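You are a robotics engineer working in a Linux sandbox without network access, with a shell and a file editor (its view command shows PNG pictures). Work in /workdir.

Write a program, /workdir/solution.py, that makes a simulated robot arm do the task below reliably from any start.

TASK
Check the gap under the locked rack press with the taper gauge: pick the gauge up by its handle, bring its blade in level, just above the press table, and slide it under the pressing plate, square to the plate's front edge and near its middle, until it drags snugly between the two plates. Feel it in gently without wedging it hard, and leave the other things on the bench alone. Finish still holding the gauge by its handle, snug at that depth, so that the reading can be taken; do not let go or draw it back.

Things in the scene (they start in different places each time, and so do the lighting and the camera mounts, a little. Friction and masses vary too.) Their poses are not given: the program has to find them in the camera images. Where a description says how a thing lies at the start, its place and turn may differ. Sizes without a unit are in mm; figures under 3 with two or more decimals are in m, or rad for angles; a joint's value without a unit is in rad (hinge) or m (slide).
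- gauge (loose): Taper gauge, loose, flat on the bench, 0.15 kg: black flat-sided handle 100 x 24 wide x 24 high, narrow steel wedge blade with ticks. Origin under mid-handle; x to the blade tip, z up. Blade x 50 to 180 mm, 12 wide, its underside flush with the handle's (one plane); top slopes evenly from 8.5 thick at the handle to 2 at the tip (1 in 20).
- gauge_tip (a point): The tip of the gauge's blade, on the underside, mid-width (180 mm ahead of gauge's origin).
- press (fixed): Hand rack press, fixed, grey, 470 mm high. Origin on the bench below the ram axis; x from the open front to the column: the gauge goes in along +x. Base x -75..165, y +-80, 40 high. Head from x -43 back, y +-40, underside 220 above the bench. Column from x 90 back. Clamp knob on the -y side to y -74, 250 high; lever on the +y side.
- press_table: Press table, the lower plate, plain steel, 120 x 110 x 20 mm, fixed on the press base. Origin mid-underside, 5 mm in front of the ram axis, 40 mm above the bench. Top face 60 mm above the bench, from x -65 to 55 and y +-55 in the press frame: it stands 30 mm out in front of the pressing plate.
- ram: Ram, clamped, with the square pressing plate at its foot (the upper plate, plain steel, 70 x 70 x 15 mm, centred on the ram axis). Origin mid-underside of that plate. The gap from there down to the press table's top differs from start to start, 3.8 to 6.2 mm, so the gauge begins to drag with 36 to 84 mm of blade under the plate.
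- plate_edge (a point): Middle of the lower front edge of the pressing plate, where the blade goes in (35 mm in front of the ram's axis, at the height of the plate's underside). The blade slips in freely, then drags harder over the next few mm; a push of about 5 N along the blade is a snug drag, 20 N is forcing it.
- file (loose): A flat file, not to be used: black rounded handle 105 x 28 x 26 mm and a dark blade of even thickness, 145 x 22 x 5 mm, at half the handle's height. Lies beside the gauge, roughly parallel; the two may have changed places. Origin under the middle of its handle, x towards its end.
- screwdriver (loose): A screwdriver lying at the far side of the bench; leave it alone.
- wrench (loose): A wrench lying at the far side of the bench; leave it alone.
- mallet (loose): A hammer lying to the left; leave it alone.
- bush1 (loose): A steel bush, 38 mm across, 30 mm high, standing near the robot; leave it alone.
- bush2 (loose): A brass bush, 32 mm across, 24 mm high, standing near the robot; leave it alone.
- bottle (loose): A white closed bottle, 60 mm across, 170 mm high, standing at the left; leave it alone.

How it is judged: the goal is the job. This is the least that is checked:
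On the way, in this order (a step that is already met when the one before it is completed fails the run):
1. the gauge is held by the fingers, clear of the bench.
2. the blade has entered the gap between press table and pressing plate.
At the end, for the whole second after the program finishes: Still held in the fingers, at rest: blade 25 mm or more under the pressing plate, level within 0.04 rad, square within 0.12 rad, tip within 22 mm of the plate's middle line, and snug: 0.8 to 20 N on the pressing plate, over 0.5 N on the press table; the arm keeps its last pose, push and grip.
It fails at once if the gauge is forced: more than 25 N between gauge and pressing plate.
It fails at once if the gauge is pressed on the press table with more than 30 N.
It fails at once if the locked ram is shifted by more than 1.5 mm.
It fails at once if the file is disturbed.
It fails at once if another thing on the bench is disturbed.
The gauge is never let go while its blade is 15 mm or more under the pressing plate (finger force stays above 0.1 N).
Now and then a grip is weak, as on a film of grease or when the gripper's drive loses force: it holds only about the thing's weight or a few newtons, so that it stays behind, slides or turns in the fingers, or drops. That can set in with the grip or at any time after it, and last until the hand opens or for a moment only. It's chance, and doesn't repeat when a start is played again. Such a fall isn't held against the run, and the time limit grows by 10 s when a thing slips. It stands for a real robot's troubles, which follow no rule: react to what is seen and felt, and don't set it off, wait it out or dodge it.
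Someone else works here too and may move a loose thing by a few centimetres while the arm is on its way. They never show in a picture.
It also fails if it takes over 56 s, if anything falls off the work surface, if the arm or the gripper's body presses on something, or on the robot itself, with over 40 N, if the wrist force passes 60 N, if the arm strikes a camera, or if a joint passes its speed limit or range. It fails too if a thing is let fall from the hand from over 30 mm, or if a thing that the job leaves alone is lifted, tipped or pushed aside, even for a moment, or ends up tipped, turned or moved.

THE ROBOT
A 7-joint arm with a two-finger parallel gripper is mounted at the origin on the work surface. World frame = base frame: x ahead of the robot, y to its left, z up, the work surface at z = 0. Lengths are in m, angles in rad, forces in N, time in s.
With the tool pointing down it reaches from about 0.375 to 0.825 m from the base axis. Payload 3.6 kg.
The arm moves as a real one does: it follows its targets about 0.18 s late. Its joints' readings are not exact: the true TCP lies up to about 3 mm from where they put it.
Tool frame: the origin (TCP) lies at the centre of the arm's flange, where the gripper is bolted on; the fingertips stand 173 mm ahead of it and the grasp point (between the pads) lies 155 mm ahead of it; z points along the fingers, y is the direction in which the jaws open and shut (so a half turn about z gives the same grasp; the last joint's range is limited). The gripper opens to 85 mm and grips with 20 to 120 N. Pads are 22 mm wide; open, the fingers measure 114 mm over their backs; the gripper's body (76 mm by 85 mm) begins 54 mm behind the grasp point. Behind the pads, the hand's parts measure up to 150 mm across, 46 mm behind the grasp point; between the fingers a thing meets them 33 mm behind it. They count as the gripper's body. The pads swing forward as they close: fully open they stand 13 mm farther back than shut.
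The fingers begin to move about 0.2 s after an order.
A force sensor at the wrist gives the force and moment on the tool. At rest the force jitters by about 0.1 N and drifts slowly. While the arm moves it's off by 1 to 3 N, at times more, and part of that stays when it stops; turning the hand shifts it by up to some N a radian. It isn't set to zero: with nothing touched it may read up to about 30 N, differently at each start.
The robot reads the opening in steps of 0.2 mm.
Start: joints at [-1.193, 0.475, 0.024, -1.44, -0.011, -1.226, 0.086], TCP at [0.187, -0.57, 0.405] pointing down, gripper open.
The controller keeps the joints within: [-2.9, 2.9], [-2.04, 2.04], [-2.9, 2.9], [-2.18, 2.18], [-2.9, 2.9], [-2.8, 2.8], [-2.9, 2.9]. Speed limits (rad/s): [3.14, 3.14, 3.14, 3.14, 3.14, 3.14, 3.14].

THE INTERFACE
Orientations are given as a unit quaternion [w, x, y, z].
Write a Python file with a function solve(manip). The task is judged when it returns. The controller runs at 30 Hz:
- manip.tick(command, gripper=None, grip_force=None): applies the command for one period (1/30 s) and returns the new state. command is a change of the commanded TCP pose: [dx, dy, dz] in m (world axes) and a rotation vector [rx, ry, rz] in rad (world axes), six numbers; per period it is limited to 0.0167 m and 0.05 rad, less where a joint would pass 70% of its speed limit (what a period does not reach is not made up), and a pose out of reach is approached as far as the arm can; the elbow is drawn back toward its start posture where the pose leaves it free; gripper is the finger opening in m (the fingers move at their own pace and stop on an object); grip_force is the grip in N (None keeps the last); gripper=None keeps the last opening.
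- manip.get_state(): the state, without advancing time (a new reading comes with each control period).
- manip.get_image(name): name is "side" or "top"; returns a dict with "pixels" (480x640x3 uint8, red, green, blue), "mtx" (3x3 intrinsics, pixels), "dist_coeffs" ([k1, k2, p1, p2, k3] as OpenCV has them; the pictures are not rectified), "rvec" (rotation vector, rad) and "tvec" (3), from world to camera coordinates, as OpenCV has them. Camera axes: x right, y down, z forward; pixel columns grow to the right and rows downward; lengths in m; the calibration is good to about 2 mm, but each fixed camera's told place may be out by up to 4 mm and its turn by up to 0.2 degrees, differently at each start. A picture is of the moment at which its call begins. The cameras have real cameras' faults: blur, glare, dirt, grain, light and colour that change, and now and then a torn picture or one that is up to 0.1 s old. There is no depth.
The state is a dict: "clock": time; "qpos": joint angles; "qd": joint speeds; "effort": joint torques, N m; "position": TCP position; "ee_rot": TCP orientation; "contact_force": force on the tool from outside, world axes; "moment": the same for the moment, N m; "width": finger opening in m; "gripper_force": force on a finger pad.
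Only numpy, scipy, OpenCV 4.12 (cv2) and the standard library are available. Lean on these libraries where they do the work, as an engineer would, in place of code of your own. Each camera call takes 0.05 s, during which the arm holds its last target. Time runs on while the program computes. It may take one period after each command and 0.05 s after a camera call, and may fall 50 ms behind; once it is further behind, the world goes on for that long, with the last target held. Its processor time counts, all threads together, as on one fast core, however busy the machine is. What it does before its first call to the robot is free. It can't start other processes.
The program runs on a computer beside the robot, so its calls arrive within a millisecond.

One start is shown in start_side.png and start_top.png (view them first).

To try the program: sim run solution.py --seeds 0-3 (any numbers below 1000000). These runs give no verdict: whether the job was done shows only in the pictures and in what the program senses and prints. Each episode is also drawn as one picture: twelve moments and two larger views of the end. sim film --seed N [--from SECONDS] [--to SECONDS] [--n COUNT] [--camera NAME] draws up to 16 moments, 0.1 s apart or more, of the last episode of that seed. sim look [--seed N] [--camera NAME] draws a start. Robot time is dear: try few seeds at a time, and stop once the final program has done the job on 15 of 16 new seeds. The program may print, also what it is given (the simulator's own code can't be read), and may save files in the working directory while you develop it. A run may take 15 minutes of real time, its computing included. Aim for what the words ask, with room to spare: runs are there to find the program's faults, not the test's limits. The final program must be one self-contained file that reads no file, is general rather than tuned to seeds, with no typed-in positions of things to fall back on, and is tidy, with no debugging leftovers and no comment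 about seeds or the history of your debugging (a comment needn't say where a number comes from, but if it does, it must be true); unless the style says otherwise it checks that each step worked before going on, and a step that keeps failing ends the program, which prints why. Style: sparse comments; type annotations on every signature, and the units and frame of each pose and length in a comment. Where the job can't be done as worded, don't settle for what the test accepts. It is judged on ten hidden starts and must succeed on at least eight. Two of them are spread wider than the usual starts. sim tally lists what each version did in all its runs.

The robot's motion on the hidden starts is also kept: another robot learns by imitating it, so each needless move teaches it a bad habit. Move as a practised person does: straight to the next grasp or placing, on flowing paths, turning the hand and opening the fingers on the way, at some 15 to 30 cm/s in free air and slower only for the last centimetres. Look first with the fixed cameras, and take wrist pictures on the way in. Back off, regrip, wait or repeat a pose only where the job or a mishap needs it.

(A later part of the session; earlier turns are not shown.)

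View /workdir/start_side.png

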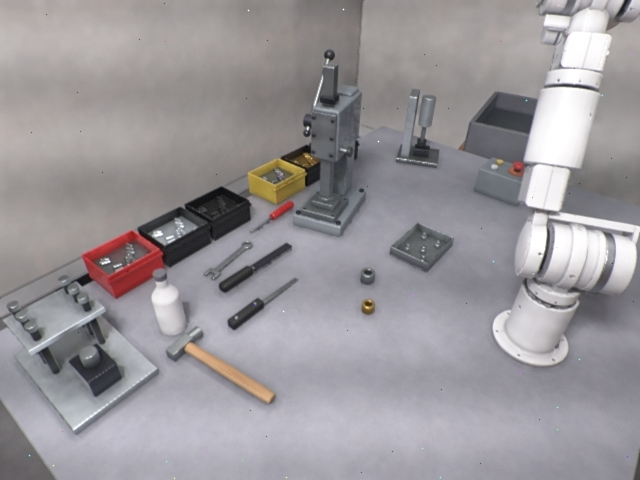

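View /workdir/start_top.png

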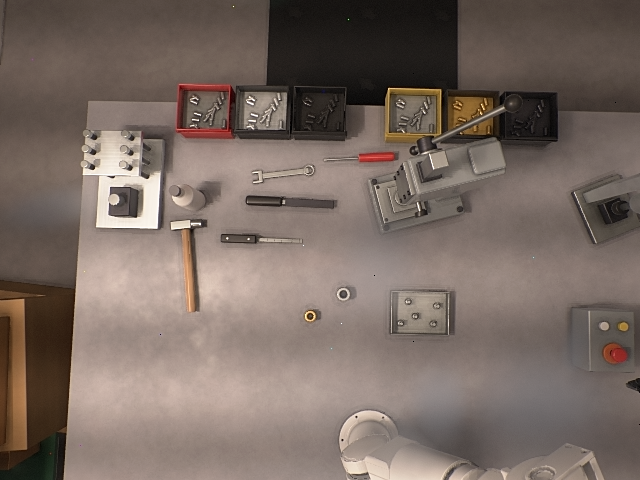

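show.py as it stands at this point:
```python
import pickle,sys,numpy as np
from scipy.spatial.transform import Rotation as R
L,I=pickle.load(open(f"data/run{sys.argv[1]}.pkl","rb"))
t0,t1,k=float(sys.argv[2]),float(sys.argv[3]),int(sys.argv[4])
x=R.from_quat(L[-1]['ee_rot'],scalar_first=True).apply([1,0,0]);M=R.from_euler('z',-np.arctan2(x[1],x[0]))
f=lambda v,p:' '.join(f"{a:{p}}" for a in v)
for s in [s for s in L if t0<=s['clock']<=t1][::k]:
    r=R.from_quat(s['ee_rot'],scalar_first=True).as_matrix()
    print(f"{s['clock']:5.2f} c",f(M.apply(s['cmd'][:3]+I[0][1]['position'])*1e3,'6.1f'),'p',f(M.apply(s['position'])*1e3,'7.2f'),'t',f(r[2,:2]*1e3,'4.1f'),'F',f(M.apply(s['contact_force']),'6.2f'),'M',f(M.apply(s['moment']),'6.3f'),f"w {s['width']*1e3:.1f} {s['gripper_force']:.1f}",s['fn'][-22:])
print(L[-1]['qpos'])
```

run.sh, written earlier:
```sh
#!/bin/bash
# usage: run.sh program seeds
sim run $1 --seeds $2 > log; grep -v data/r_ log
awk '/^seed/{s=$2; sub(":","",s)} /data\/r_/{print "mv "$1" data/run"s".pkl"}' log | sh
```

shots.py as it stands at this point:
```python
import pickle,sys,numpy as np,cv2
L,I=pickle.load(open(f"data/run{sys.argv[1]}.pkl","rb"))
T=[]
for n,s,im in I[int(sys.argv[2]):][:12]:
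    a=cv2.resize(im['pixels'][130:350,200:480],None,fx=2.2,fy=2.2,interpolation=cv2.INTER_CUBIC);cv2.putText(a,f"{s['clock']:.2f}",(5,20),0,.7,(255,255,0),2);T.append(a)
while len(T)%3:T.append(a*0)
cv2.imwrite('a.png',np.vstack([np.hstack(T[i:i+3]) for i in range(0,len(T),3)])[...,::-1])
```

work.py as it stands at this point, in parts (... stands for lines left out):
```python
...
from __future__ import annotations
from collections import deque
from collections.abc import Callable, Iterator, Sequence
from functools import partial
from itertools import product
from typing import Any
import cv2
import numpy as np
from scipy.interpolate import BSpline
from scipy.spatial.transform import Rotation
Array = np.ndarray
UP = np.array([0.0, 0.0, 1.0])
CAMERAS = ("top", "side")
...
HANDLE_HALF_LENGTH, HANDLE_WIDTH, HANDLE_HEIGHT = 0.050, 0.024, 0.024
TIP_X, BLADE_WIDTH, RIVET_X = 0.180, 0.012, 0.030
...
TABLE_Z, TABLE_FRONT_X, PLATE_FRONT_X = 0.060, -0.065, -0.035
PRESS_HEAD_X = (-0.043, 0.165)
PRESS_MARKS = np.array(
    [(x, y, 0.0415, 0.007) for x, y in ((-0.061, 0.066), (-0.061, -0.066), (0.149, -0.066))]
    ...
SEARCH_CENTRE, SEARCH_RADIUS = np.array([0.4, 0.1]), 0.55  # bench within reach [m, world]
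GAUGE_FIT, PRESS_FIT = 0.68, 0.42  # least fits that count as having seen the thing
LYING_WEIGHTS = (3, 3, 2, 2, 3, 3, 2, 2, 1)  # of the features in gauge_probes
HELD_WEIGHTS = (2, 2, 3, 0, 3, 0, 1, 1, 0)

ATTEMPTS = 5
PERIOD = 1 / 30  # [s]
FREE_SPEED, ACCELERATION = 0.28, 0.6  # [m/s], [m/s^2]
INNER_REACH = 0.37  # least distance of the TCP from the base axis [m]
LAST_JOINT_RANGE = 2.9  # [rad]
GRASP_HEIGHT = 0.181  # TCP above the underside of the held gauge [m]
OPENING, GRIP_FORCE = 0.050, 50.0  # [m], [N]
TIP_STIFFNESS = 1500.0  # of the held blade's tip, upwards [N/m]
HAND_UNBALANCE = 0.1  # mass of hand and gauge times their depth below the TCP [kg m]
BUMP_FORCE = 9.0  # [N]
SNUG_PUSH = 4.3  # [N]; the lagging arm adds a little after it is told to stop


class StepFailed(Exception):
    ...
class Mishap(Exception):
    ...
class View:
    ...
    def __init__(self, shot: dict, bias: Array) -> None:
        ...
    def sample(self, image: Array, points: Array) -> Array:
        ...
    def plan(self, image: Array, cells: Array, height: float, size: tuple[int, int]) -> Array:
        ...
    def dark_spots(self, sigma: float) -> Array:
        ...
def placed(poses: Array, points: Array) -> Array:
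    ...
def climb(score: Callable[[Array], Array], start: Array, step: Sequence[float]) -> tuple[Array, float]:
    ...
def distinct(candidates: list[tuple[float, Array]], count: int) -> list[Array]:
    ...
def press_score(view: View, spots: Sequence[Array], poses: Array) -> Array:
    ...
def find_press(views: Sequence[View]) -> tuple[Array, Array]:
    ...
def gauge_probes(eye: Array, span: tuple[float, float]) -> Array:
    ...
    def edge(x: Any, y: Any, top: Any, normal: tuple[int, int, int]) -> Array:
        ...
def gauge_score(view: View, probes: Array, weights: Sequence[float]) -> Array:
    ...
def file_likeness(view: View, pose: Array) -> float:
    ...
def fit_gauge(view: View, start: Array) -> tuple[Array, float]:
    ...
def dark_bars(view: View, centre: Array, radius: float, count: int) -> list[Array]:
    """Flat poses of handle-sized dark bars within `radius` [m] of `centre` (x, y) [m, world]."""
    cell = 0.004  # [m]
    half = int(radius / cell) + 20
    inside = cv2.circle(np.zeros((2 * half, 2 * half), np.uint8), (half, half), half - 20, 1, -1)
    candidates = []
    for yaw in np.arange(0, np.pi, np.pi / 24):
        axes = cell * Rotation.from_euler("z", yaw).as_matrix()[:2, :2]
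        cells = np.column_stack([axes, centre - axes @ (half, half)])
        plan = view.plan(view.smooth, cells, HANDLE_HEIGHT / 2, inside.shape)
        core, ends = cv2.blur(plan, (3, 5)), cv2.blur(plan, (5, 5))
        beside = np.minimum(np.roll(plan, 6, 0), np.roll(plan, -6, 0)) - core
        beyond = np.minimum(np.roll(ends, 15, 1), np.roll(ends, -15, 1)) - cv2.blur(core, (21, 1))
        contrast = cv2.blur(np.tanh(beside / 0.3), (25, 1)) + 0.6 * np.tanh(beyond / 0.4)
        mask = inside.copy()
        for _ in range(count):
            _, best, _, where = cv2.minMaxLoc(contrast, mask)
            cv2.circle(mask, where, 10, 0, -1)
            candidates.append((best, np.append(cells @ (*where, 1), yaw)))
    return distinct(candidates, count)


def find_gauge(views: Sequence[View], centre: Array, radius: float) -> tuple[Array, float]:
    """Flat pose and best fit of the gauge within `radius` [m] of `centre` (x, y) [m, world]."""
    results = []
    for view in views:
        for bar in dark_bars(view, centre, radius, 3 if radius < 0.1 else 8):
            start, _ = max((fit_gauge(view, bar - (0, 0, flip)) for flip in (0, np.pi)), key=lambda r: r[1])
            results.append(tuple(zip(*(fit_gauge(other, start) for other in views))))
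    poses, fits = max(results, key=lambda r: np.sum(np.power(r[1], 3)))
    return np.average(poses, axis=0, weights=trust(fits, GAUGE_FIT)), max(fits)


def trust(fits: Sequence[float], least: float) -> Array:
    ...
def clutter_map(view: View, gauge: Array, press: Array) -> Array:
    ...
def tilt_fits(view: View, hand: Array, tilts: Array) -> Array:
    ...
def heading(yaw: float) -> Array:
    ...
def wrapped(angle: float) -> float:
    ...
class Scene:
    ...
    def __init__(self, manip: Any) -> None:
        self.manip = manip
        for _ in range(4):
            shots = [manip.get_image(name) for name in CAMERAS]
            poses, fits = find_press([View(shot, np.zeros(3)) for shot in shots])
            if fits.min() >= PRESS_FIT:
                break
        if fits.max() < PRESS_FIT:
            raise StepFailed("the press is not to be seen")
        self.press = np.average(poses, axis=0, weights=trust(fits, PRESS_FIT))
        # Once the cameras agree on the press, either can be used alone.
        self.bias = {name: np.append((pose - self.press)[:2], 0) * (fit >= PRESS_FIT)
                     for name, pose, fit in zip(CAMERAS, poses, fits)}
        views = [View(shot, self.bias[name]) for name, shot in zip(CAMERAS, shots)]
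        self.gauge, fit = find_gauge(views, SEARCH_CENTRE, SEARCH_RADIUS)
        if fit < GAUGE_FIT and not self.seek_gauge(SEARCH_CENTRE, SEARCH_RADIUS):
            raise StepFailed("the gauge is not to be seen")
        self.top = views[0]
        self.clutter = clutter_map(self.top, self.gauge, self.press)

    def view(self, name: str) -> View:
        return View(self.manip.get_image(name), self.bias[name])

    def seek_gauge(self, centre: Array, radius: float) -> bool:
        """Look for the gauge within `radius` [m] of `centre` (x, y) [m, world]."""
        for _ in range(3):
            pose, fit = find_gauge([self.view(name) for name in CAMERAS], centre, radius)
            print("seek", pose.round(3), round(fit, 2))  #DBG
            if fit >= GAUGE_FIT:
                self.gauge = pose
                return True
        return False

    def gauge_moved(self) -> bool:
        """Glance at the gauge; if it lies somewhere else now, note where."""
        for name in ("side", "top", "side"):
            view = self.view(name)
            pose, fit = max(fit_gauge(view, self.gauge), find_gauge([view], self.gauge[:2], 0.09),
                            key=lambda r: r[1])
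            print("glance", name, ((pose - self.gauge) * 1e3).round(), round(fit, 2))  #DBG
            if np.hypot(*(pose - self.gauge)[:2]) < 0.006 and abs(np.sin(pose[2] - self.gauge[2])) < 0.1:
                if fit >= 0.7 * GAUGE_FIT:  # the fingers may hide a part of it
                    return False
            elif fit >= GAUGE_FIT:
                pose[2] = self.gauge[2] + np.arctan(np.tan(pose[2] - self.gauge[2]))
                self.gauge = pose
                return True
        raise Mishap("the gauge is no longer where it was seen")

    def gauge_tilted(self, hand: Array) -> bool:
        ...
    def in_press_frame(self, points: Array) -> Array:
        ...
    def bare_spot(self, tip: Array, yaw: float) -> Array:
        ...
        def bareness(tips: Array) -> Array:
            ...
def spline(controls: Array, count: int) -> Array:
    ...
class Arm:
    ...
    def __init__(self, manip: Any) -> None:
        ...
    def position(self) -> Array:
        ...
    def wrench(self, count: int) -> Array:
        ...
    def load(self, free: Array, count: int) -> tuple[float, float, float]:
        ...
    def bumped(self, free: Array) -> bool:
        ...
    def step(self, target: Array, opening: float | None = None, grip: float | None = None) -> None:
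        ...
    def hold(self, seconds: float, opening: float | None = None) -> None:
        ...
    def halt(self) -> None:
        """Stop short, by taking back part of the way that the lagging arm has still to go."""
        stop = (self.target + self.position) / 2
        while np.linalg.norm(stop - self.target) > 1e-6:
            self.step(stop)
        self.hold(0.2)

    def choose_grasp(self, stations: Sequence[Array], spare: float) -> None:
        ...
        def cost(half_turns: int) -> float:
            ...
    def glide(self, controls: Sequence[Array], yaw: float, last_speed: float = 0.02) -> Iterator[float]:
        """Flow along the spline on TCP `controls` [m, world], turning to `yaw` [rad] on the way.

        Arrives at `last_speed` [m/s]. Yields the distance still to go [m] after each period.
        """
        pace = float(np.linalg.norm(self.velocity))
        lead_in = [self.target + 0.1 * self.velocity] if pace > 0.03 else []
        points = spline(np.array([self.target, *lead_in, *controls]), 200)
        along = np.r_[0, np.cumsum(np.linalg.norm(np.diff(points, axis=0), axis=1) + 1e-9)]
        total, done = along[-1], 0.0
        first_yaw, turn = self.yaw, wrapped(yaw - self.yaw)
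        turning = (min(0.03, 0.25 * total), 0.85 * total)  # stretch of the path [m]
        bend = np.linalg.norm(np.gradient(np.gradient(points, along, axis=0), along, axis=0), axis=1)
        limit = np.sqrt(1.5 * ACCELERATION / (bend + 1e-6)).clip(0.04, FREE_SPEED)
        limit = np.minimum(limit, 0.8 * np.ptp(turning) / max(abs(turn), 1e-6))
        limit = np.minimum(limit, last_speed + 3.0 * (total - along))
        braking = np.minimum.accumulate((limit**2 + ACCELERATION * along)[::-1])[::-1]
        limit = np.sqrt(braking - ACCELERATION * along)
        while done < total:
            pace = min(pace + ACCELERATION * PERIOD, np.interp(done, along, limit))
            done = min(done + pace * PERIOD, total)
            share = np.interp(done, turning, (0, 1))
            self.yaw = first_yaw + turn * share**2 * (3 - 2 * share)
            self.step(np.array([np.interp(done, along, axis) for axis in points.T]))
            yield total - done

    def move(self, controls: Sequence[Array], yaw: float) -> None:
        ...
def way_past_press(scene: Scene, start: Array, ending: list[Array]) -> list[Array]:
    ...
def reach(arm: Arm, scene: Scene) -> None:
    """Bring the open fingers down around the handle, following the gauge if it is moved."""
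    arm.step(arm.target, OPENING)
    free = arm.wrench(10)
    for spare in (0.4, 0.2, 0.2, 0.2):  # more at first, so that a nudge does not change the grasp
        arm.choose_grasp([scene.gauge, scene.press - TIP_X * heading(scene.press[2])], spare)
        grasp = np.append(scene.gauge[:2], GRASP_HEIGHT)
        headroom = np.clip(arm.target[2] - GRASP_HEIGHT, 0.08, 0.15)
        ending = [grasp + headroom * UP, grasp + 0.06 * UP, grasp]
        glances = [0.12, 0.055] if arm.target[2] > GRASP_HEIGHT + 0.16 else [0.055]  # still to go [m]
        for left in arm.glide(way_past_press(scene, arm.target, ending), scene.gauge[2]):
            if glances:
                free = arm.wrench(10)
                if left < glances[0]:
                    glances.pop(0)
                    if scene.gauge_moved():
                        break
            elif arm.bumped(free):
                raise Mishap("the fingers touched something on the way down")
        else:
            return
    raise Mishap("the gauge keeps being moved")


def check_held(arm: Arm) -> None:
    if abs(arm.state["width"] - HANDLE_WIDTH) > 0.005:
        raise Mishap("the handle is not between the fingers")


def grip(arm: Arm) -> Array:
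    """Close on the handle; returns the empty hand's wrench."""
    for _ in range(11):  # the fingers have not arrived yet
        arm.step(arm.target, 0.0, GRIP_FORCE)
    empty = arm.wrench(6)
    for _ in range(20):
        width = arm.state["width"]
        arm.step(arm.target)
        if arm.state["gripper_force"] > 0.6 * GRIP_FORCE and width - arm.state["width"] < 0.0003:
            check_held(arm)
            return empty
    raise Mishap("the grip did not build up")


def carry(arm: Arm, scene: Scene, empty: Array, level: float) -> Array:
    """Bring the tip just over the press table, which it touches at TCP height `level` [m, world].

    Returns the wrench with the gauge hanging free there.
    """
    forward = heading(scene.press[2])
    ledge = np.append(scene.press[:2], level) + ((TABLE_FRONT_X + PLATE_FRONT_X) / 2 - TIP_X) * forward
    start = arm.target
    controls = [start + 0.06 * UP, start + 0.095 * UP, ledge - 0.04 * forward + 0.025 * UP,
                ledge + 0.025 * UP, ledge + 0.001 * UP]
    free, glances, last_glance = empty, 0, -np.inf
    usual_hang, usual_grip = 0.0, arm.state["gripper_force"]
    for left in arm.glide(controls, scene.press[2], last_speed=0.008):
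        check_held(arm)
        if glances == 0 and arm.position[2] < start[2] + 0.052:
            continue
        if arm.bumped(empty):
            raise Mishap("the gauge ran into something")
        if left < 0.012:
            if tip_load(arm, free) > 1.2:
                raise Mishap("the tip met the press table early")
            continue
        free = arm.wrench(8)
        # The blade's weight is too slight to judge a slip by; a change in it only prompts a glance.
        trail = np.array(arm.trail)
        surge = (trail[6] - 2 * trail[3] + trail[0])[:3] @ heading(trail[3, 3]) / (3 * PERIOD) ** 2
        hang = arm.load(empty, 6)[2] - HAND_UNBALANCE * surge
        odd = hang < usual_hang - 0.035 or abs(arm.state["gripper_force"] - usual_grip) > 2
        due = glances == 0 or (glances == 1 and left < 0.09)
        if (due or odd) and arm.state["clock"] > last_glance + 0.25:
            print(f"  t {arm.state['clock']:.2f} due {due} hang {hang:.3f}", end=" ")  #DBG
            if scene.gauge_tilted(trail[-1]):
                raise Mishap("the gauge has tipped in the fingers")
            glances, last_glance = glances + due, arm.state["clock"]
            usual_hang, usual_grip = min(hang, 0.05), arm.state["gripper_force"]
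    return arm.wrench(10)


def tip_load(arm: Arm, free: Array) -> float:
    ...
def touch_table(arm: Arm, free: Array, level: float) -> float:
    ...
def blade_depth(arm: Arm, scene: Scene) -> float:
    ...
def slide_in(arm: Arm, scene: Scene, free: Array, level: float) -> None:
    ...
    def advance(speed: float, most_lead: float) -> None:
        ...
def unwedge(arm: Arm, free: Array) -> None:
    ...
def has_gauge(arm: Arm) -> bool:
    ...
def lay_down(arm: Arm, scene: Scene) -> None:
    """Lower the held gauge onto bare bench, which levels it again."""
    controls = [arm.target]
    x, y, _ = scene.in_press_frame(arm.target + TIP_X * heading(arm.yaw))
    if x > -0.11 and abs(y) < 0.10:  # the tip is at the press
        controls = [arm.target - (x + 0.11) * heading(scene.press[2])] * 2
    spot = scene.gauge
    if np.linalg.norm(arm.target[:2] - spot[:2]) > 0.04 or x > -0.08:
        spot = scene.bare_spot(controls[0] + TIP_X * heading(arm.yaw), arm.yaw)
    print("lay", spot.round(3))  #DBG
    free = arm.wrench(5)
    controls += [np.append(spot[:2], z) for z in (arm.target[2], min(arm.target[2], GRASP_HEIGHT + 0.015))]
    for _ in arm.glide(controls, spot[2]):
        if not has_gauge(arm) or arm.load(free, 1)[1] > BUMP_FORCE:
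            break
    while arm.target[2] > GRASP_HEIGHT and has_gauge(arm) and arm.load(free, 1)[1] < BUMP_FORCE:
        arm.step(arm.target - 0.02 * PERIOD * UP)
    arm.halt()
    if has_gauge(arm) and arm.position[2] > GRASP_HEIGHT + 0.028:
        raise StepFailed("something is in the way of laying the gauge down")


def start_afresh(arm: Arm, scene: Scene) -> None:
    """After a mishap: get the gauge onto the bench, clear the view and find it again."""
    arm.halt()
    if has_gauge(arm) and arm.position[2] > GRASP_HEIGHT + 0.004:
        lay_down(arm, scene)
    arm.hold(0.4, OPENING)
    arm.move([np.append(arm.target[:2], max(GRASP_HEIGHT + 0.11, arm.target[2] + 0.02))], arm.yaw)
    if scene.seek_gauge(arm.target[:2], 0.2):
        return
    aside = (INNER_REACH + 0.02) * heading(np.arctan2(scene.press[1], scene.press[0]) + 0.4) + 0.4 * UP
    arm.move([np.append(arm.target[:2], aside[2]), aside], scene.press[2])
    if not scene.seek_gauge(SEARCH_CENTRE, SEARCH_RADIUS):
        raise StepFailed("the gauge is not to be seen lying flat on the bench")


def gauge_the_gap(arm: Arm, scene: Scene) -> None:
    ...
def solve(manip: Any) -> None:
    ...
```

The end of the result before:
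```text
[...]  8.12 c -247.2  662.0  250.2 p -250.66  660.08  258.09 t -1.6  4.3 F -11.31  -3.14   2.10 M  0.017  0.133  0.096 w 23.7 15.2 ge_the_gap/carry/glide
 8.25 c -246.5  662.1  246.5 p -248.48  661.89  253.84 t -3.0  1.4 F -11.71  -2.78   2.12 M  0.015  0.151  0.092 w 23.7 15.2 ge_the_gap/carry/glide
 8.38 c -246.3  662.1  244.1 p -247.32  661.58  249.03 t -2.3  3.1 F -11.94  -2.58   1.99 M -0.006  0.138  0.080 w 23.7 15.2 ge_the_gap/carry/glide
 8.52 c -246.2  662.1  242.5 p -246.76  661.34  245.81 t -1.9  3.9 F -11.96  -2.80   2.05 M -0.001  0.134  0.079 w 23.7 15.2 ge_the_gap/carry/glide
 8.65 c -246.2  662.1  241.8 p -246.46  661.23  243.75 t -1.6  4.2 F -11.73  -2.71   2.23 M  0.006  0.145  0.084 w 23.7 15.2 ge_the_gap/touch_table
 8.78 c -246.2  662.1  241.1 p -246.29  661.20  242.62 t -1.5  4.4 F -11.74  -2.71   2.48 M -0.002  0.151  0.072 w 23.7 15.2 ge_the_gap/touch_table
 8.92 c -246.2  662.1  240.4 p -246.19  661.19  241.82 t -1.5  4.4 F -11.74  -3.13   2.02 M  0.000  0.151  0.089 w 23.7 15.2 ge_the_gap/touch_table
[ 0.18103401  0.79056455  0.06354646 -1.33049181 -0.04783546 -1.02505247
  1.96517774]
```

```bash
cd /workdir; python3 show.py 8 5.9 6.6 2 | cut -c1-135; python3 show.py 8 8.1 8.9 1 | cut -c1-135; python3 - <<'E'
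import pickle,numpy as np,cv2
L,I=pickle.load(open("data/run8.pkl","rb"))
F=np.array([s['contact_force'] for s in L]);F-=np.median(F,0)
for s,f in zip(L,F):
    if np.linalg.norm(f)>8: print(round(s['clock'],2),f.round(1),s['position'].round(4),round(s['width'],4),s['fn'])
T=[]
for n,s,im in I:
    if 11<s['clock']<17 or 23<s['clock']<28:
        a=cv2.resize(im['pixels'][170:350,200:440],None,fx=2.5,fy=2.5,interpolation=cv2.INTER_CUBIC);cv2.putText(a,f"{s['clock']:.2f}",(5,20),0,.7,(255,255,0),2);T.append(a)
T=T[:6]
while len(T)%3:T.append(a*0)
cv2.imwrite('a.png',np.vstack([np.hstack(T[i:i+3]) for i in range(0,len(T),3)])[...,::-1])
E
cp data/run8.pkl data/run8a.pkl
```

View /workdir/a.png

```text
 5.90 c  300.3 -615.9  180.9 p  300.07 -613.84  180.92 t -4.0  3.1 F   1.11  -0.98   4.59 M  0.076  0.031 -0.007 w 46.5 0.0 gauge_the_g
 5.97 c  300.3 -615.9  180.9 p  299.97 -613.61  180.50 t -5.0  2.6 F   0.42  -0.71   4.58 M  0.091  0.036 -0.006 w 36.7 0.0 gauge_the_g
 6.03 c  300.3 -615.9  180.9 p  300.09 -613.91  180.66 t -4.2  3.1 F   0.58  -0.90   4.33 M  0.071  0.037 -0.003 w 26.7 0.0 gauge_the_g
 6.10 c  300.3 -615.9  180.9 p  300.21 -614.31  181.10 t -3.2  3.7 F   0.63  -0.95   3.83 M  0.063  0.052  0.006 w 22.8 52.3 gauge_the_
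 6.17 c  300.3 -615.9  182.9 p  300.26 -614.34  181.02 t -3.2  3.6 F   0.21  -1.41   4.40 M  0.076  0.078  0.003 w 22.8 52.5 ge_the_gap
 6.23 c  300.3 -615.9  187.6 p  300.33 -614.36  181.21 t -3.0  3.4 F  -0.78  -2.47   3.58 M -0.079  0.190 -0.001 w 22.8 50.6 ge_the_gap
 6.30 c  300.3 -615.9  194.9 p  300.98 -614.40  181.78 t -1.9  1.7 F   0.92  -1.15   3.34 M  0.056  0.018 -0.017 w 23.1 40.0 ge_the_gap
 6.37 c  300.2 -615.8  204.9 p  301.57 -614.24  183.17 t -2.3 -0.6 F   1.11  -1.45   1.50 M  0.032 -0.002  0.001 w 23.7 17.3 ge_the_gap
 6.43 c  299.8 -615.6  217.6 p  301.28 -614.07  188.71 t -4.6 -1.1 F   0.53  -0.56   1.21 M  0.052 -0.021 -0.003 w 22.6 53.1 ge_the_gap
 6.50 c  298.6 -615.1  231.5 p  301.02 -614.38  198.03 t -4.1  0.3 F   0.39  -1.14   2.33 M  0.050 -0.004 -0.004 w 22.6 55.2 ge_the_gap
 6.57 c  295.8 -613.8  243.7 p  300.54 -614.51  210.01 t -3.1  1.8 F   0.67  -1.24   2.57 M  0.050 -0.004 -0.009 w 22.6 55.2 ge_the_gap
[ 0.23405848  0.53761245 -0.0582195  -1.83704313  0.04219337 -0.76334299
 -1.59718095]
 8.10 c   53.6 -521.3  253.6 p   59.48 -522.58  262.78 t -2.2  6.3 F   1.27  -0.52   3.06 M  0.033  0.052 -0.002 w 22.6 55.4 ge_the_gap
 8.13 c   53.0 -521.3  252.3 p   56.19 -522.01  262.24 t -3.5  7.6 F   0.36   0.56   3.53 M  0.151  0.097 -0.006 w 22.6 55.4 ge_the_gap
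 8.17 c   52.6 -521.3  251.0 p   54.11 -521.66  261.38 t -3.8  8.6 F  -0.58  -0.51   3.98 M  0.048  0.159 -0.000 w 22.6 55.4 ge_the_gap
 8.20 c   52.2 -521.2  249.9 p   53.38 -521.38  260.04 t -3.1  9.0 F  -0.08  -0.60   3.49 M  0.060  0.086  0.006 w 22.6 55.4 ge_the_gap
 8.23 c   52.0 -521.2  248.9 p   53.32 -521.16  258.51 t -1.8  8.7 F   0.69  -0.54   3.44 M  0.055  0.077  0.000 w 22.6 55.4 ge_the_gap
 8.27 c   51.8 -521.2  247.9 p   53.77 -521.06  256.87 t -0.2  8.3 F   3.19  -0.40   2.78 M  0.097 -0.168  0.008 w 22.6 55.4 ge_the_gap
 8.30 c   51.6 -521.2  247.1 p   53.92 -520.98  255.30 t  0.1  8.8 F   1.22  -1.15   2.94 M  0.051  0.018 -0.002 w 22.6 55.4 ge_the_gap
 8.33 c   51.5 -521.2  246.3 p   53.97 -520.82  253.86 t  0.0  8.3 F   0.88  -1.28   3.60 M  0.049  0.029 -0.000 w 22.6 55.4 ge_the_gap
 8.37 c   51.4 -521.2  245.6 p   53.96 -520.65  252.46 t -0.1  7.7 F   1.41  -0.69   2.54 M  0.063  0.023 -0.005 w 22.6 55.4 ge_the_gap
 8.40 c   51.4 -521.2  245.0 p   53.90 -520.51  251.17 t -0.3  7.1 F   0.97  -1.08   2.80 M  0.056  0.035 -0.006 w 22.6 55.4 ge_the_gap
 8.43 c   51.4 -521.2  244.4 p   53.80 -520.43  249.99 t -0.4  6.7 F   1.37  -0.88   3.14 M  0.066  0.039  0.009 w 22.6 55.4 ge_the_gap
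 8.47 c   51.3 -521.2  243.9 p   53.65 -520.37  248.92 t -0.6  6.3 F   1.26  -0.88   2.89 M  0.057  0.035 -0.005 w 22.6 55.4 ge_the_gap
 8.50 c   51.3 -521.2  243.5 p   53.45 -520.33  247.95 t -0.7  6.0 F   1.45  -0.50   2.94 M  0.053  0.060 -0.003 w 22.6 55.4 ge_the_gap
 8.53 c   51.3 -521.2  243.1 p   53.26 -520.34  247.12 t -0.8  5.8 F   1.74  -0.33   4.21 M  0.045  0.121  0.002 w 22.6 55.4 ge_the_gap
 8.57 c   51.3 -521.2  242.7 p   53.15 -520.37  246.42 t -0.9  5.8 F   1.57  -0.28   4.63 M  0.058  0.163 -0.000 w 22.6 55.5 ge_the_gap
 8.60 c   51.3 -521.2  242.4 p   53.20 -520.36  245.79 t -1.0  5.7 F   1.74  -0.51   5.85 M  0.049  0.246 -0.015 w 22.6 55.6 ge_the_gap
 8.63 c   51.3 -521.2  242.1 p   53.35 -520.26  245.22 t -1.5  5.2 F   1.57  -1.17   6.26 M  0.027  0.444  0.015 w 22.6 55.6 ge_the_gap
 8.67 c   52.3 -520.7  243.6 p   53.51 -520.10  244.69 t -2.0  4.5 F   0.72  -0.89   5.76 M  0.007  0.696  0.065 w 22.6 55.7 start_afre
 8.70 c   52.3 -520.7  243.6 p   53.45 -520.14  244.24 t -1.6  4.9 F   2.77  -1.09   6.85 M  0.010  0.349  0.053 w 22.6 55.8 start_afre
 8.73 c   52.3 -520.7  243.6 p   53.46 -520.15  243.94 t -1.1  5.8 F   2.34  -1.15   5.68 M  0.004  0.344  0.041 w 22.6 55.7 start_afre
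 8.77 c   52.3 -520.7  243.6 p   53.44 -520.09  243.81 t -1.0  6.2 F   2.38  -1.11   6.06 M -0.006  0.352  0.052 w 22.6 55.7 start_afre
 8.80 c   52.3 -520.7  243.6 p   53.41 -520.06  243.76 t -0.8  7.0 F   2.14  -1.15   5.96 M  0.006  0.346  0.052 w 22.6 55.7 start_afre
 8.83 c   52.3 -520.7  243.6 p   53.38 -520.00  243.70 t -0.6  7.6 F   2.87  -1.68   5.95 M -0.063  0.323  0.055 w 22.6 55.7 start_afre
 8.87 c   52.3 -520.7  243.6 p   53.37 -519.83  243.65 t -0.6  7.3 F   3.38  -1.89   6.11 M -0.129  0.239  0.145 w 22.6 55.7 start_afre
 8.90 c   53.0 -520.7  243.6 p   53.36 -519.68  243.59 t -0.6  7.1 F   3.42  -2.16   6.03 M -0.182  0.270  0.186 w 22.6 55.8 _afresh/la
[ 0.23405848  0.53761245 -0.0582195  -1.83704313  0.04219337 -0.76334299
 -1.59718095]
14.55 [0.2 0.8 8.4] [0.4905 0.2171 0.1817] 0.0228 gauge_the_gap/carry/glide
14.58 [0.3 1.  8.6] [0.4904 0.2171 0.1817] 0.0228 gauge_the_gap/carry/glide
24.15 [-1.5  0.2 12.8] [0.4915 0.2168 0.1838] 0.0226 start_afresh/lay_down/halt/hold
24.18 [-1.1 -0.7 13. ] [0.4915 0.2169 0.1838] 0.0226 start_afresh/lay_down/halt/hold
24.22 [-1.1 -0.6 14.7] [0.4916 0.2169 0.1838] 0.0226 start_afresh/lay_down/halt/hold
24.25 [-1.4 -0.2 16.8] [0.4916 0.217  0.1838] 0.0226 start_afresh/lay_down/halt/hold
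24.28 [-1.6 -0.2 19.4] [0.4916 0.217  0.1837] 0.0226 start_afresh/lay_down/halt/hold
24.32 [-2.5 -0.4 22.3] [0.4916 0.217  0.1837] 0.0226 start_afresh/lay_down/halt/hold
24.35 [-3.4 -0.3 25.1] [0.4916 0.217  0.1837] 0.0226 start_afresh/hold
24.38 [-4.3 -0.4 28.1] [0.4916 0.2171 0.1837] 0.0226 start_afresh/hold
24.42 [-4.9 -0.4 31.2] [0.4917 0.2171 0.1837] 0.0226 start_afresh/hold
24.45 [-5.6 -0.7 33. ] [0.4917 0.2171 0.1836] 0.0226 start_afresh/hold
24.48 [-5.  -0.6 32.1] [0.4917 0.2171 0.1836] 0.0226 start_afresh/hold
24.52 [-4.5 -0.7 31.8] [0.4917 0.2171 0.1836] 0.0226 start_afresh/hold
27.56 [-0.4 -0.7 11.5] [0.4908 0.2119 0.1818] 0.0228 gauge_the_gap/grip
27.59 [-0.8 -1.2 10.7] [0.4907 0.2119 0.1817] 0.0228 gauge_the_gap/carry/glide
27.62 [-0.6 -0.6 10.6] [0.4907 0.2119 0.1818] 0.0228 gauge_the_gap/carry/glide
27.66 [-1.  -0.3 13.6] [0.4908 0.2119 0.1817] 0.0228 gauge_the_gap/carry/glide
27.69 [-0.8 -0.3 12.6] [0.4907 0.2119 0.1817] 0.0228 gauge_the_gap/carry/glide
27.73 [-0.9 -0.6 12. ] [0.4908 0.2119 0.1817] 0.0228 gauge_the_gap/carry/glide
27.76 [-0.2 -0.1 11.8] [0.4908 0.212  0.1817] 0.0228 gauge_the_gap/carry/glide
40.77 [ 1.  -0.8  9.8] [0.4911 0.2131 0.1817] 0.0228 gauge_the_gap/grip
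40.88 [0.4 0.4 8. ] [0.4911 0.2131 0.1817] 0.0228 gauge_the_gap/carry/glide
```

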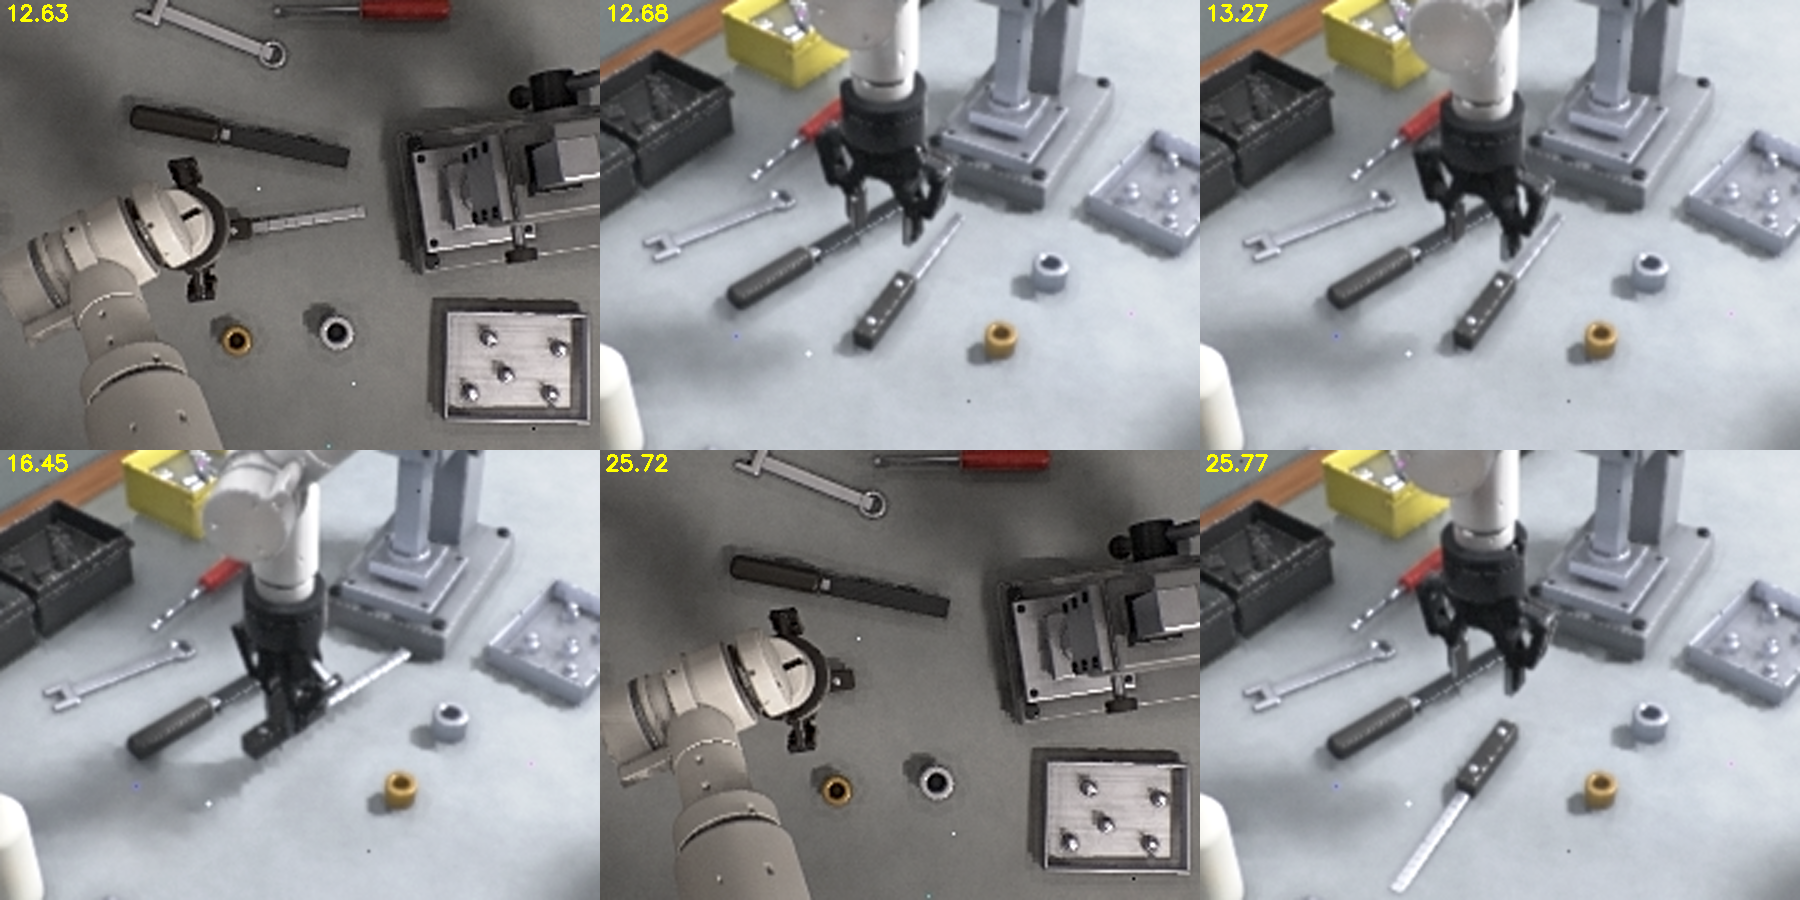

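```bash
cd /workdir; python3 - <<'E'
s=open('work.py').read()
def rep(a,b):
    global s
    assert s.count(a)==1,(a,s.count(a)); s=s.replace(a,b)
a=s.index("def find_gauge");b=s.index("def trust")
s=s[:a]+'''def find_gauge(views: Sequence[View], centre: Array, radius: float, yaw: float | None) -> tuple[Array, float]:
    """Flat pose and best fit of the gauge within `radius` [m] of `centre` (x, y) [m, world].

    If `yaw` [rad] is given, the blade is known to point within a quarter turn of it.
    """
    results = []
    for view in views:
        for bar, flip in product(dark_bars(view, centre, radius, 3 if radius < 0.1 else 8), (0, np.pi)):
            if yaw is None or np.cos(bar[2] - flip - yaw) >= 0:
                start, _ = fit_gauge(view, bar - (0, 0, flip))
                results.append(tuple(zip(*(fit_gauge(other, start) for other in views))))
    poses, fits = max(results, key=lambda r: np.sum(np.power(r[1], 3)))
    return np.average(poses, axis=0, weights=trust(fits, GAUGE_FIT)), max(fits)


'''+s[b:]
rep("find_gauge(views, SEARCH_CENTRE, SEARCH_RADIUS)","find_gauge(views, SEARCH_CENTRE, SEARCH_RADIUS, None)")
rep("self.seek_gauge(SEARCH_CENTRE, SEARCH_RADIUS)","self.seek_gauge(SEARCH_CENTRE, SEARCH_RADIUS, None)")
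rep("def seek_gauge(self, centre: Array, radius: float)","def seek_gauge(self, centre: Array, radius: float, yaw: float | None)")
rep("of `centre` (x, y) [m, world].\"\"\"\n        for _ in range(3)","of `centre` [m, world], about at `yaw` [rad].\"\"\"\n        for _ in range(2)")
rep("for name in CAMERAS], centre, radius)","for name in CAMERAS], centre, radius, yaw)")
rep('''find_gauge([view], self.gauge[:2], 0.09),
                            key=lambda r: r[1])''','''
                            find_gauge([view], self.gauge[:2], 0.09, self.gauge[2]), key=lambda r: r[1])''')
s=s.replace("self.gauge), \n","self.gauge),\n")
rep("                pose[2] = self.gauge[2] + np.arctan(np.tan(pose[2] - self.gauge[2]))\n","")
rep("scene.seek_gauge(arm.target[:2], 0.2)","scene.seek_gauge(arm.target[:2], 0.2, arm.yaw)")
rep("scene.seek_gauge(SEARCH_CENTRE, SEARCH_RADIUS)","scene.seek_gauge(SEARCH_CENTRE, SEARCH_RADIUS, None)")
rep("GRASP_HEIGHT = 0.181","GRASP_HEIGHT = 0.178");rep("0.050, 50.0","0.050, 65.0")
rep('''        """Stop short, by taking back part of the way that the lagging arm has still to go."""
        stop = (self.target + self.position) / 2
''','''        """Take back the way that the lagging arm has still to go, but for a braking distance."""
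        lead = self.target - self.position
        stop = self.position + lead * np.interp(np.linalg.norm(lead), (0.015, 0.045), (0, 0.5))
''')
rep('''    arm.step(arm.target, OPENING)
    free = arm.wrench(10)
''','''    arm.step(arm.target, OPENING)
    if arm.target[2] < GRASP_HEIGHT + HANDLE_HEIGHT:  # already astride it, for a regrip
        arm.move([np.append(arm.target[:2], GRASP_HEIGHT)], arm.yaw)
        return
    free = arm.wrench(10)
''')
rep('''def check_held(arm: Arm) -> None:
    if abs(arm.state["width"] - HANDLE_WIDTH) > 0.005:
''','''def on_handle(arm: Arm) -> bool:
    return bool(abs(arm.state["width"] - HANDLE_WIDTH) < 0.005)


def check_held(arm: Arm) -> None:
    if not on_handle(arm):
''')
rep('''        if glances == 0 and arm.position''','''        if arm.state["gripper_force"] < FIRM_GRIP:
            raise Mishap("the grip gave way")
        if glances == 0 and arm.position''')
rep("> 0.6 * GRIP_FORCE and","> FIRM_GRIP and")
rep("TIP_STIFFNESS =","FIRM_GRIP = 0.75 * GRIP_FORCE\nTIP_STIFFNESS =")
rep("while arm.target[2] > GRASP_HEIGHT and has_gauge(arm) and arm.load(free, 1)[1] < BUMP_FORCE:","while arm.target[2] > GRASP_HEIGHT + 0.001 and has_gauge(arm) and arm.load(free, 1)[1] < BUMP_FORCE:")
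rep('''    arm.halt()
    if has_gauge(arm) and arm.position[2] > GRASP_HEIGHT + 0.004:
        lay_down(arm, scene)
    arm.hold(0.4, OPENING)
''','''    arm.halt()
    barely_lifted = np.linalg.norm(arm.target - (*scene.gauge[:2], GRASP_HEIGHT)) < 0.04
    if has_gauge(arm) and arm.position[2] > GRASP_HEIGHT + 0.003:
        lay_down(arm, scene)
    in_place = barely_lifted and on_handle(arm) and arm.target[2] < GRASP_HEIGHT + 0.015
    arm.hold(0.35, OPENING)
    if in_place:
        return
''')
rep("get the gauge onto the bench, clear the view and find it again.","get the gauge onto the bench, let go and, if it has moved, find it again.")
rep('''        points = spline(np.array([self.target, *lead_in, *controls]), 200)
''','''        points = spline(np.array([self.target, *lead_in, *controls]), 200)
''')
rep("limit = np.minimum(limit, 0.8 * np.ptp(turning) / max(abs(turn), 1e-6))","limit = np.minimum(limit, 0.8 * np.ptp(turning) / max(abs(turn), 1e-9))")
open('work.py','w').write(s)
E
t(){ cat work.py logtail.py > dev.py; echo "FAULT=$2" >> dev.py; ./run.sh dev.py $1; }
t 14 "('carry',1,9999,0.0240)"; t 15 "('carry',28,6,0.0240)"; python3 show.py 14 5.3 9 4
```

```text
seed 14: ran (15.94 s, 0.28 s of it while the program computed)
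  peaks (forces smoothed over 0.04 s; joint_speed as a share of its limit): {'wrist_N': 6.47, 'joint_speed': 0.32}
  printed:
    room 0.227 0.406
    glance side [-0.  1.  6.] 0.84
    glance side [-1.  1.  0.] 0.84
    FAULT on 5.4083
    Mishap at 5.6 s: the grip gave way.
    lay [ 0.571  0.219 -1.859]
      t 8.07 due True hang 0.035 tilt [0.72 0.59 0.48 0.46 0.42 0.36 0.19 0.17 0.27]
      t 8.36 due True hang 0.031 tilt [0.6  0.53 0.49 0.46 0.42 0.32 0.2  0.14 0.12]
    touch -0.07
    Snug at about 67 mm, pushing 6.1 N.
    lift 1.41
seed 14 drawn, picture: /workdir/pics/film_32_14.png
1 run
seed 15: ran (19.08 s, 0.32 s of it while the program computed)
  peaks (forces smoothed over 0.04 s; joint_speed as a share of its limit): {'wrist_N': 9.39, 'joint_speed': 0.3}
  printed:
    room 0.253 0.37
    glance side [-1. -0.  0.] 0.86
    glance side [  2.  -2. -12.] 0.84
      t 6.38 due True hang 0.032 tilt [0.86 0.75 0.69 0.52 0.46 0.39 0.31 0.15 0.12]
    FAULT on 6.7667
    Mishap at 7.0 s: the grip gave way.
    lay [ 0.553  0.279 -1.755]
    seek [ 0.588  0.254 -1.881] 0.83
    glance side [-0.  2.  1.] 0.84
      t 10.78 due True hang 0.051 tilt [0.8  0.63 0.47 0.44 0.39 0.31 0.22 0.12 0.15]
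      t 11.30 due True hang 0.049 tilt [0.85 0.75 0.66 0.41 0.32 0.24 0.17 0.09 0.1 ]
    touch -0.43
    Snug at about 66 mm, pushing 4.9 N.
    lift 0.61
seed 15 drawn, picture: /workdir/pics/film_33_15.png
1 run
 5.31 c -100.5  603.4  177.9 p -100.40  601.37  177.78 t  0.5  6.0 F  -0.34   7.61  -1.72 M  0.463 -0.232  0.049 w 26.7 1.1 gauge_the_gap/grip
 5.44 c -100.5  603.4  179.9 p -100.42  601.66  178.12 t -0.3  5.4 F  -1.20   3.47   0.94 M -0.058 -0.082  0.055 w 22.6 66.9 ge_the_gap/carry/glide
 5.58 c -100.5  603.4  191.9 p -100.43  601.72  178.70 t -0.0  6.9 F  -1.39   4.07  -3.33 M -0.047  0.014  0.040 w 22.6 66.3 ge_the_gap/carry/glide
 5.71 c -100.5  601.7  182.7 p -100.43  601.57  186.06 t  3.3 10.4 F  -2.03   3.84  -1.17 M -0.090  0.007  0.052 w 24.0 0.4 start_afresh/halt
 5.84 c -100.5  601.7  182.7 p -100.65  602.04  188.21 t -0.5  5.1 F  -1.56   3.88  -2.08 M -0.058 -0.026  0.039 w 24.0 1.0 start_afresh/halt/hold
 5.97 c -100.5  603.1  182.7 p -100.96  602.18  187.22 t -3.8  1.3 F  -1.54   3.61   0.44 M -0.119 -0.027  0.034 w 24.0 1.3 _afresh/lay_down/glide
 6.11 c -100.5  603.4  180.7 p -100.92  602.16  184.91 t -4.2  1.2 F  -2.30   3.79   1.15 M -0.045 -0.012  0.024 w 24.0 1.7 start_afresh/lay_down
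 6.24 c -100.6  602.1  182.7 p -100.36  602.09  182.05 t -2.8  2.6 F  -2.23   5.79   1.41 M  0.275 -0.042  0.031 w 24.0 2.0 t_afresh/lay_down/halt
 6.38 c -100.6  602.1  182.7 p  -99.47  601.69  181.13 t -2.4  4.4 F  -2.16   4.07  -2.01 M  0.054  0.053  0.061 w 24.0 0.6 esh/lay_down/halt/hold
 6.51 c -100.6  602.1  182.7 p  -99.63  600.86  181.20 t -0.3  6.2 F  -1.52   3.77  -2.67 M -0.035 -0.038  0.061 w 24.0 0.8 start_afresh/hold
 6.64 c -100.6  602.1  182.7 p -100.16  600.86  181.73 t -0.2  6.1 F  -1.83   3.84  -2.26 M -0.066 -0.069  0.059 w 24.0 0.6 start_afresh/hold
 6.78 c -100.6  602.1  182.7 p -100.68  601.05  182.30 t -0.9  5.4 F  -2.15   4.04  -1.15 M -0.066 -0.015  0.067 w 42.2 0.0 start_afresh/hold
 6.91 c -100.6  602.1  178.8 p -100.85  601.10  182.70 t -1.2  4.9 F  -1.78   3.69  -1.78 M -0.065 -0.014  0.049 w 50.0 0.0 e_gap/reach/move/glide
 7.04 c -100.6  602.1  177.9 p -100.86  601.06  181.71 t -1.4  4.3 F  -2.23   4.02  -1.95 M -0.071 -0.008  0.052 w 50.0 0.0 he_gap/reach/move/hold
 7.17 c -100.6  602.1  177.9 p -100.85  601.00  179.70 t -1.4  4.5 F  -1.65   3.91  -1.31 M -0.056 -0.010  0.053 w 50.0 0.0 gauge_the_gap/grip
 7.31 c -100.6  602.1  177.9 p -100.85  601.13  178.93 t -1.5  4.4 F  -1.92   3.90  -1.61 M -0.067 -0.023  0.053 w 41.7 0.0 gauge_the_gap/grip
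 7.44 c -100.6  602.1  177.9 p -100.91  601.20  178.93 t -0.9  5.0 F  -1.67   3.24  -2.28 M -0.074  0.015  0.045 w 22.6 66.8 gauge_the_gap/grip
 7.58 c -100.6  602.1  181.9 p -101.12  601.32  178.87 t -1.9  3.8 F  -2.01   3.98  -0.04 M -0.036 -0.061  0.060 w 22.6 67.1 ge_the_gap/carry/glide
 7.71 c -100.6  602.1  196.6 p -101.03  600.83  179.34 t  0.4  7.4 F  -1.50   4.28  -4.46 M -0.048  0.032  0.040 w 22.6 66.6 ge_the_gap/carry/glide
 7.84 c -100.4  602.3  221.4 p -100.72  600.77  190.69 t  2.1  9.1 F  -2.77   3.64  -3.95 M -0.025  0.020  0.069 w 22.6 66.6 ge_the_gap/carry/glide
 7.97 c  -98.9  603.3  245.3 p -100.57  601.41  213.54 t  0.7  6.1 F  -2.28   4.33  -3.03 M -0.052  0.001  0.052 w 22.6 66.6 ge_the_gap/carry/glide
 8.16 c  -92.6  607.7  261.6 p -102.11  602.71  244.34 t -2.6  5.7 F  -3.90   4.73  -2.07 M -0.033  0.145  0.054 w 22.6 66.6 ge_the_gap/carry/glide
 8.29 c  -77.0  618.4  267.1 p  -97.29  605.85  257.11 t -2.0  6.3 F  -2.46   3.07  -1.88 M -0.077  0.058  0.043 w 22.6 66.6 ge_the_gap/carry/glide
 8.47 c  -54.1  630.8  266.1 p  -78.46  617.95  267.19 t -3.3  2.1 F  -2.32   4.82  -2.41 M  0.055  0.029  0.043 w 22.6 66.6 ge_the_gap/carry/glide
 8.61 c  -34.2  637.4  264.4 p  -61.43  626.61  269.33 t -3.2 -0.4 F  -2.30   3.47  -3.16 M -0.044  0.025  0.037 w 22.6 66.6 ge_the_gap/carry/glide
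 8.74 c  -19.3  639.9  261.4 p  -43.24  633.52  268.24 t -2.7 -0.6 F  -1.81   4.81  -2.82 M -0.051  0.008  0.027 w 22.6 66.6 ge_the_gap/carry/glide
 8.88 c  -10.8  640.7  255.7 p  -23.98  637.33  265.61 t -2.5  0.4 F  -2.07   4.18  -3.06 M -0.041  0.032  0.021 w 22.6 66.6 ge_the_gap/carry/glide
[ 0.12422407  0.71396391  0.04562855 -1.48754955 -0.03312486 -0.94580006
  1.54797555]
```

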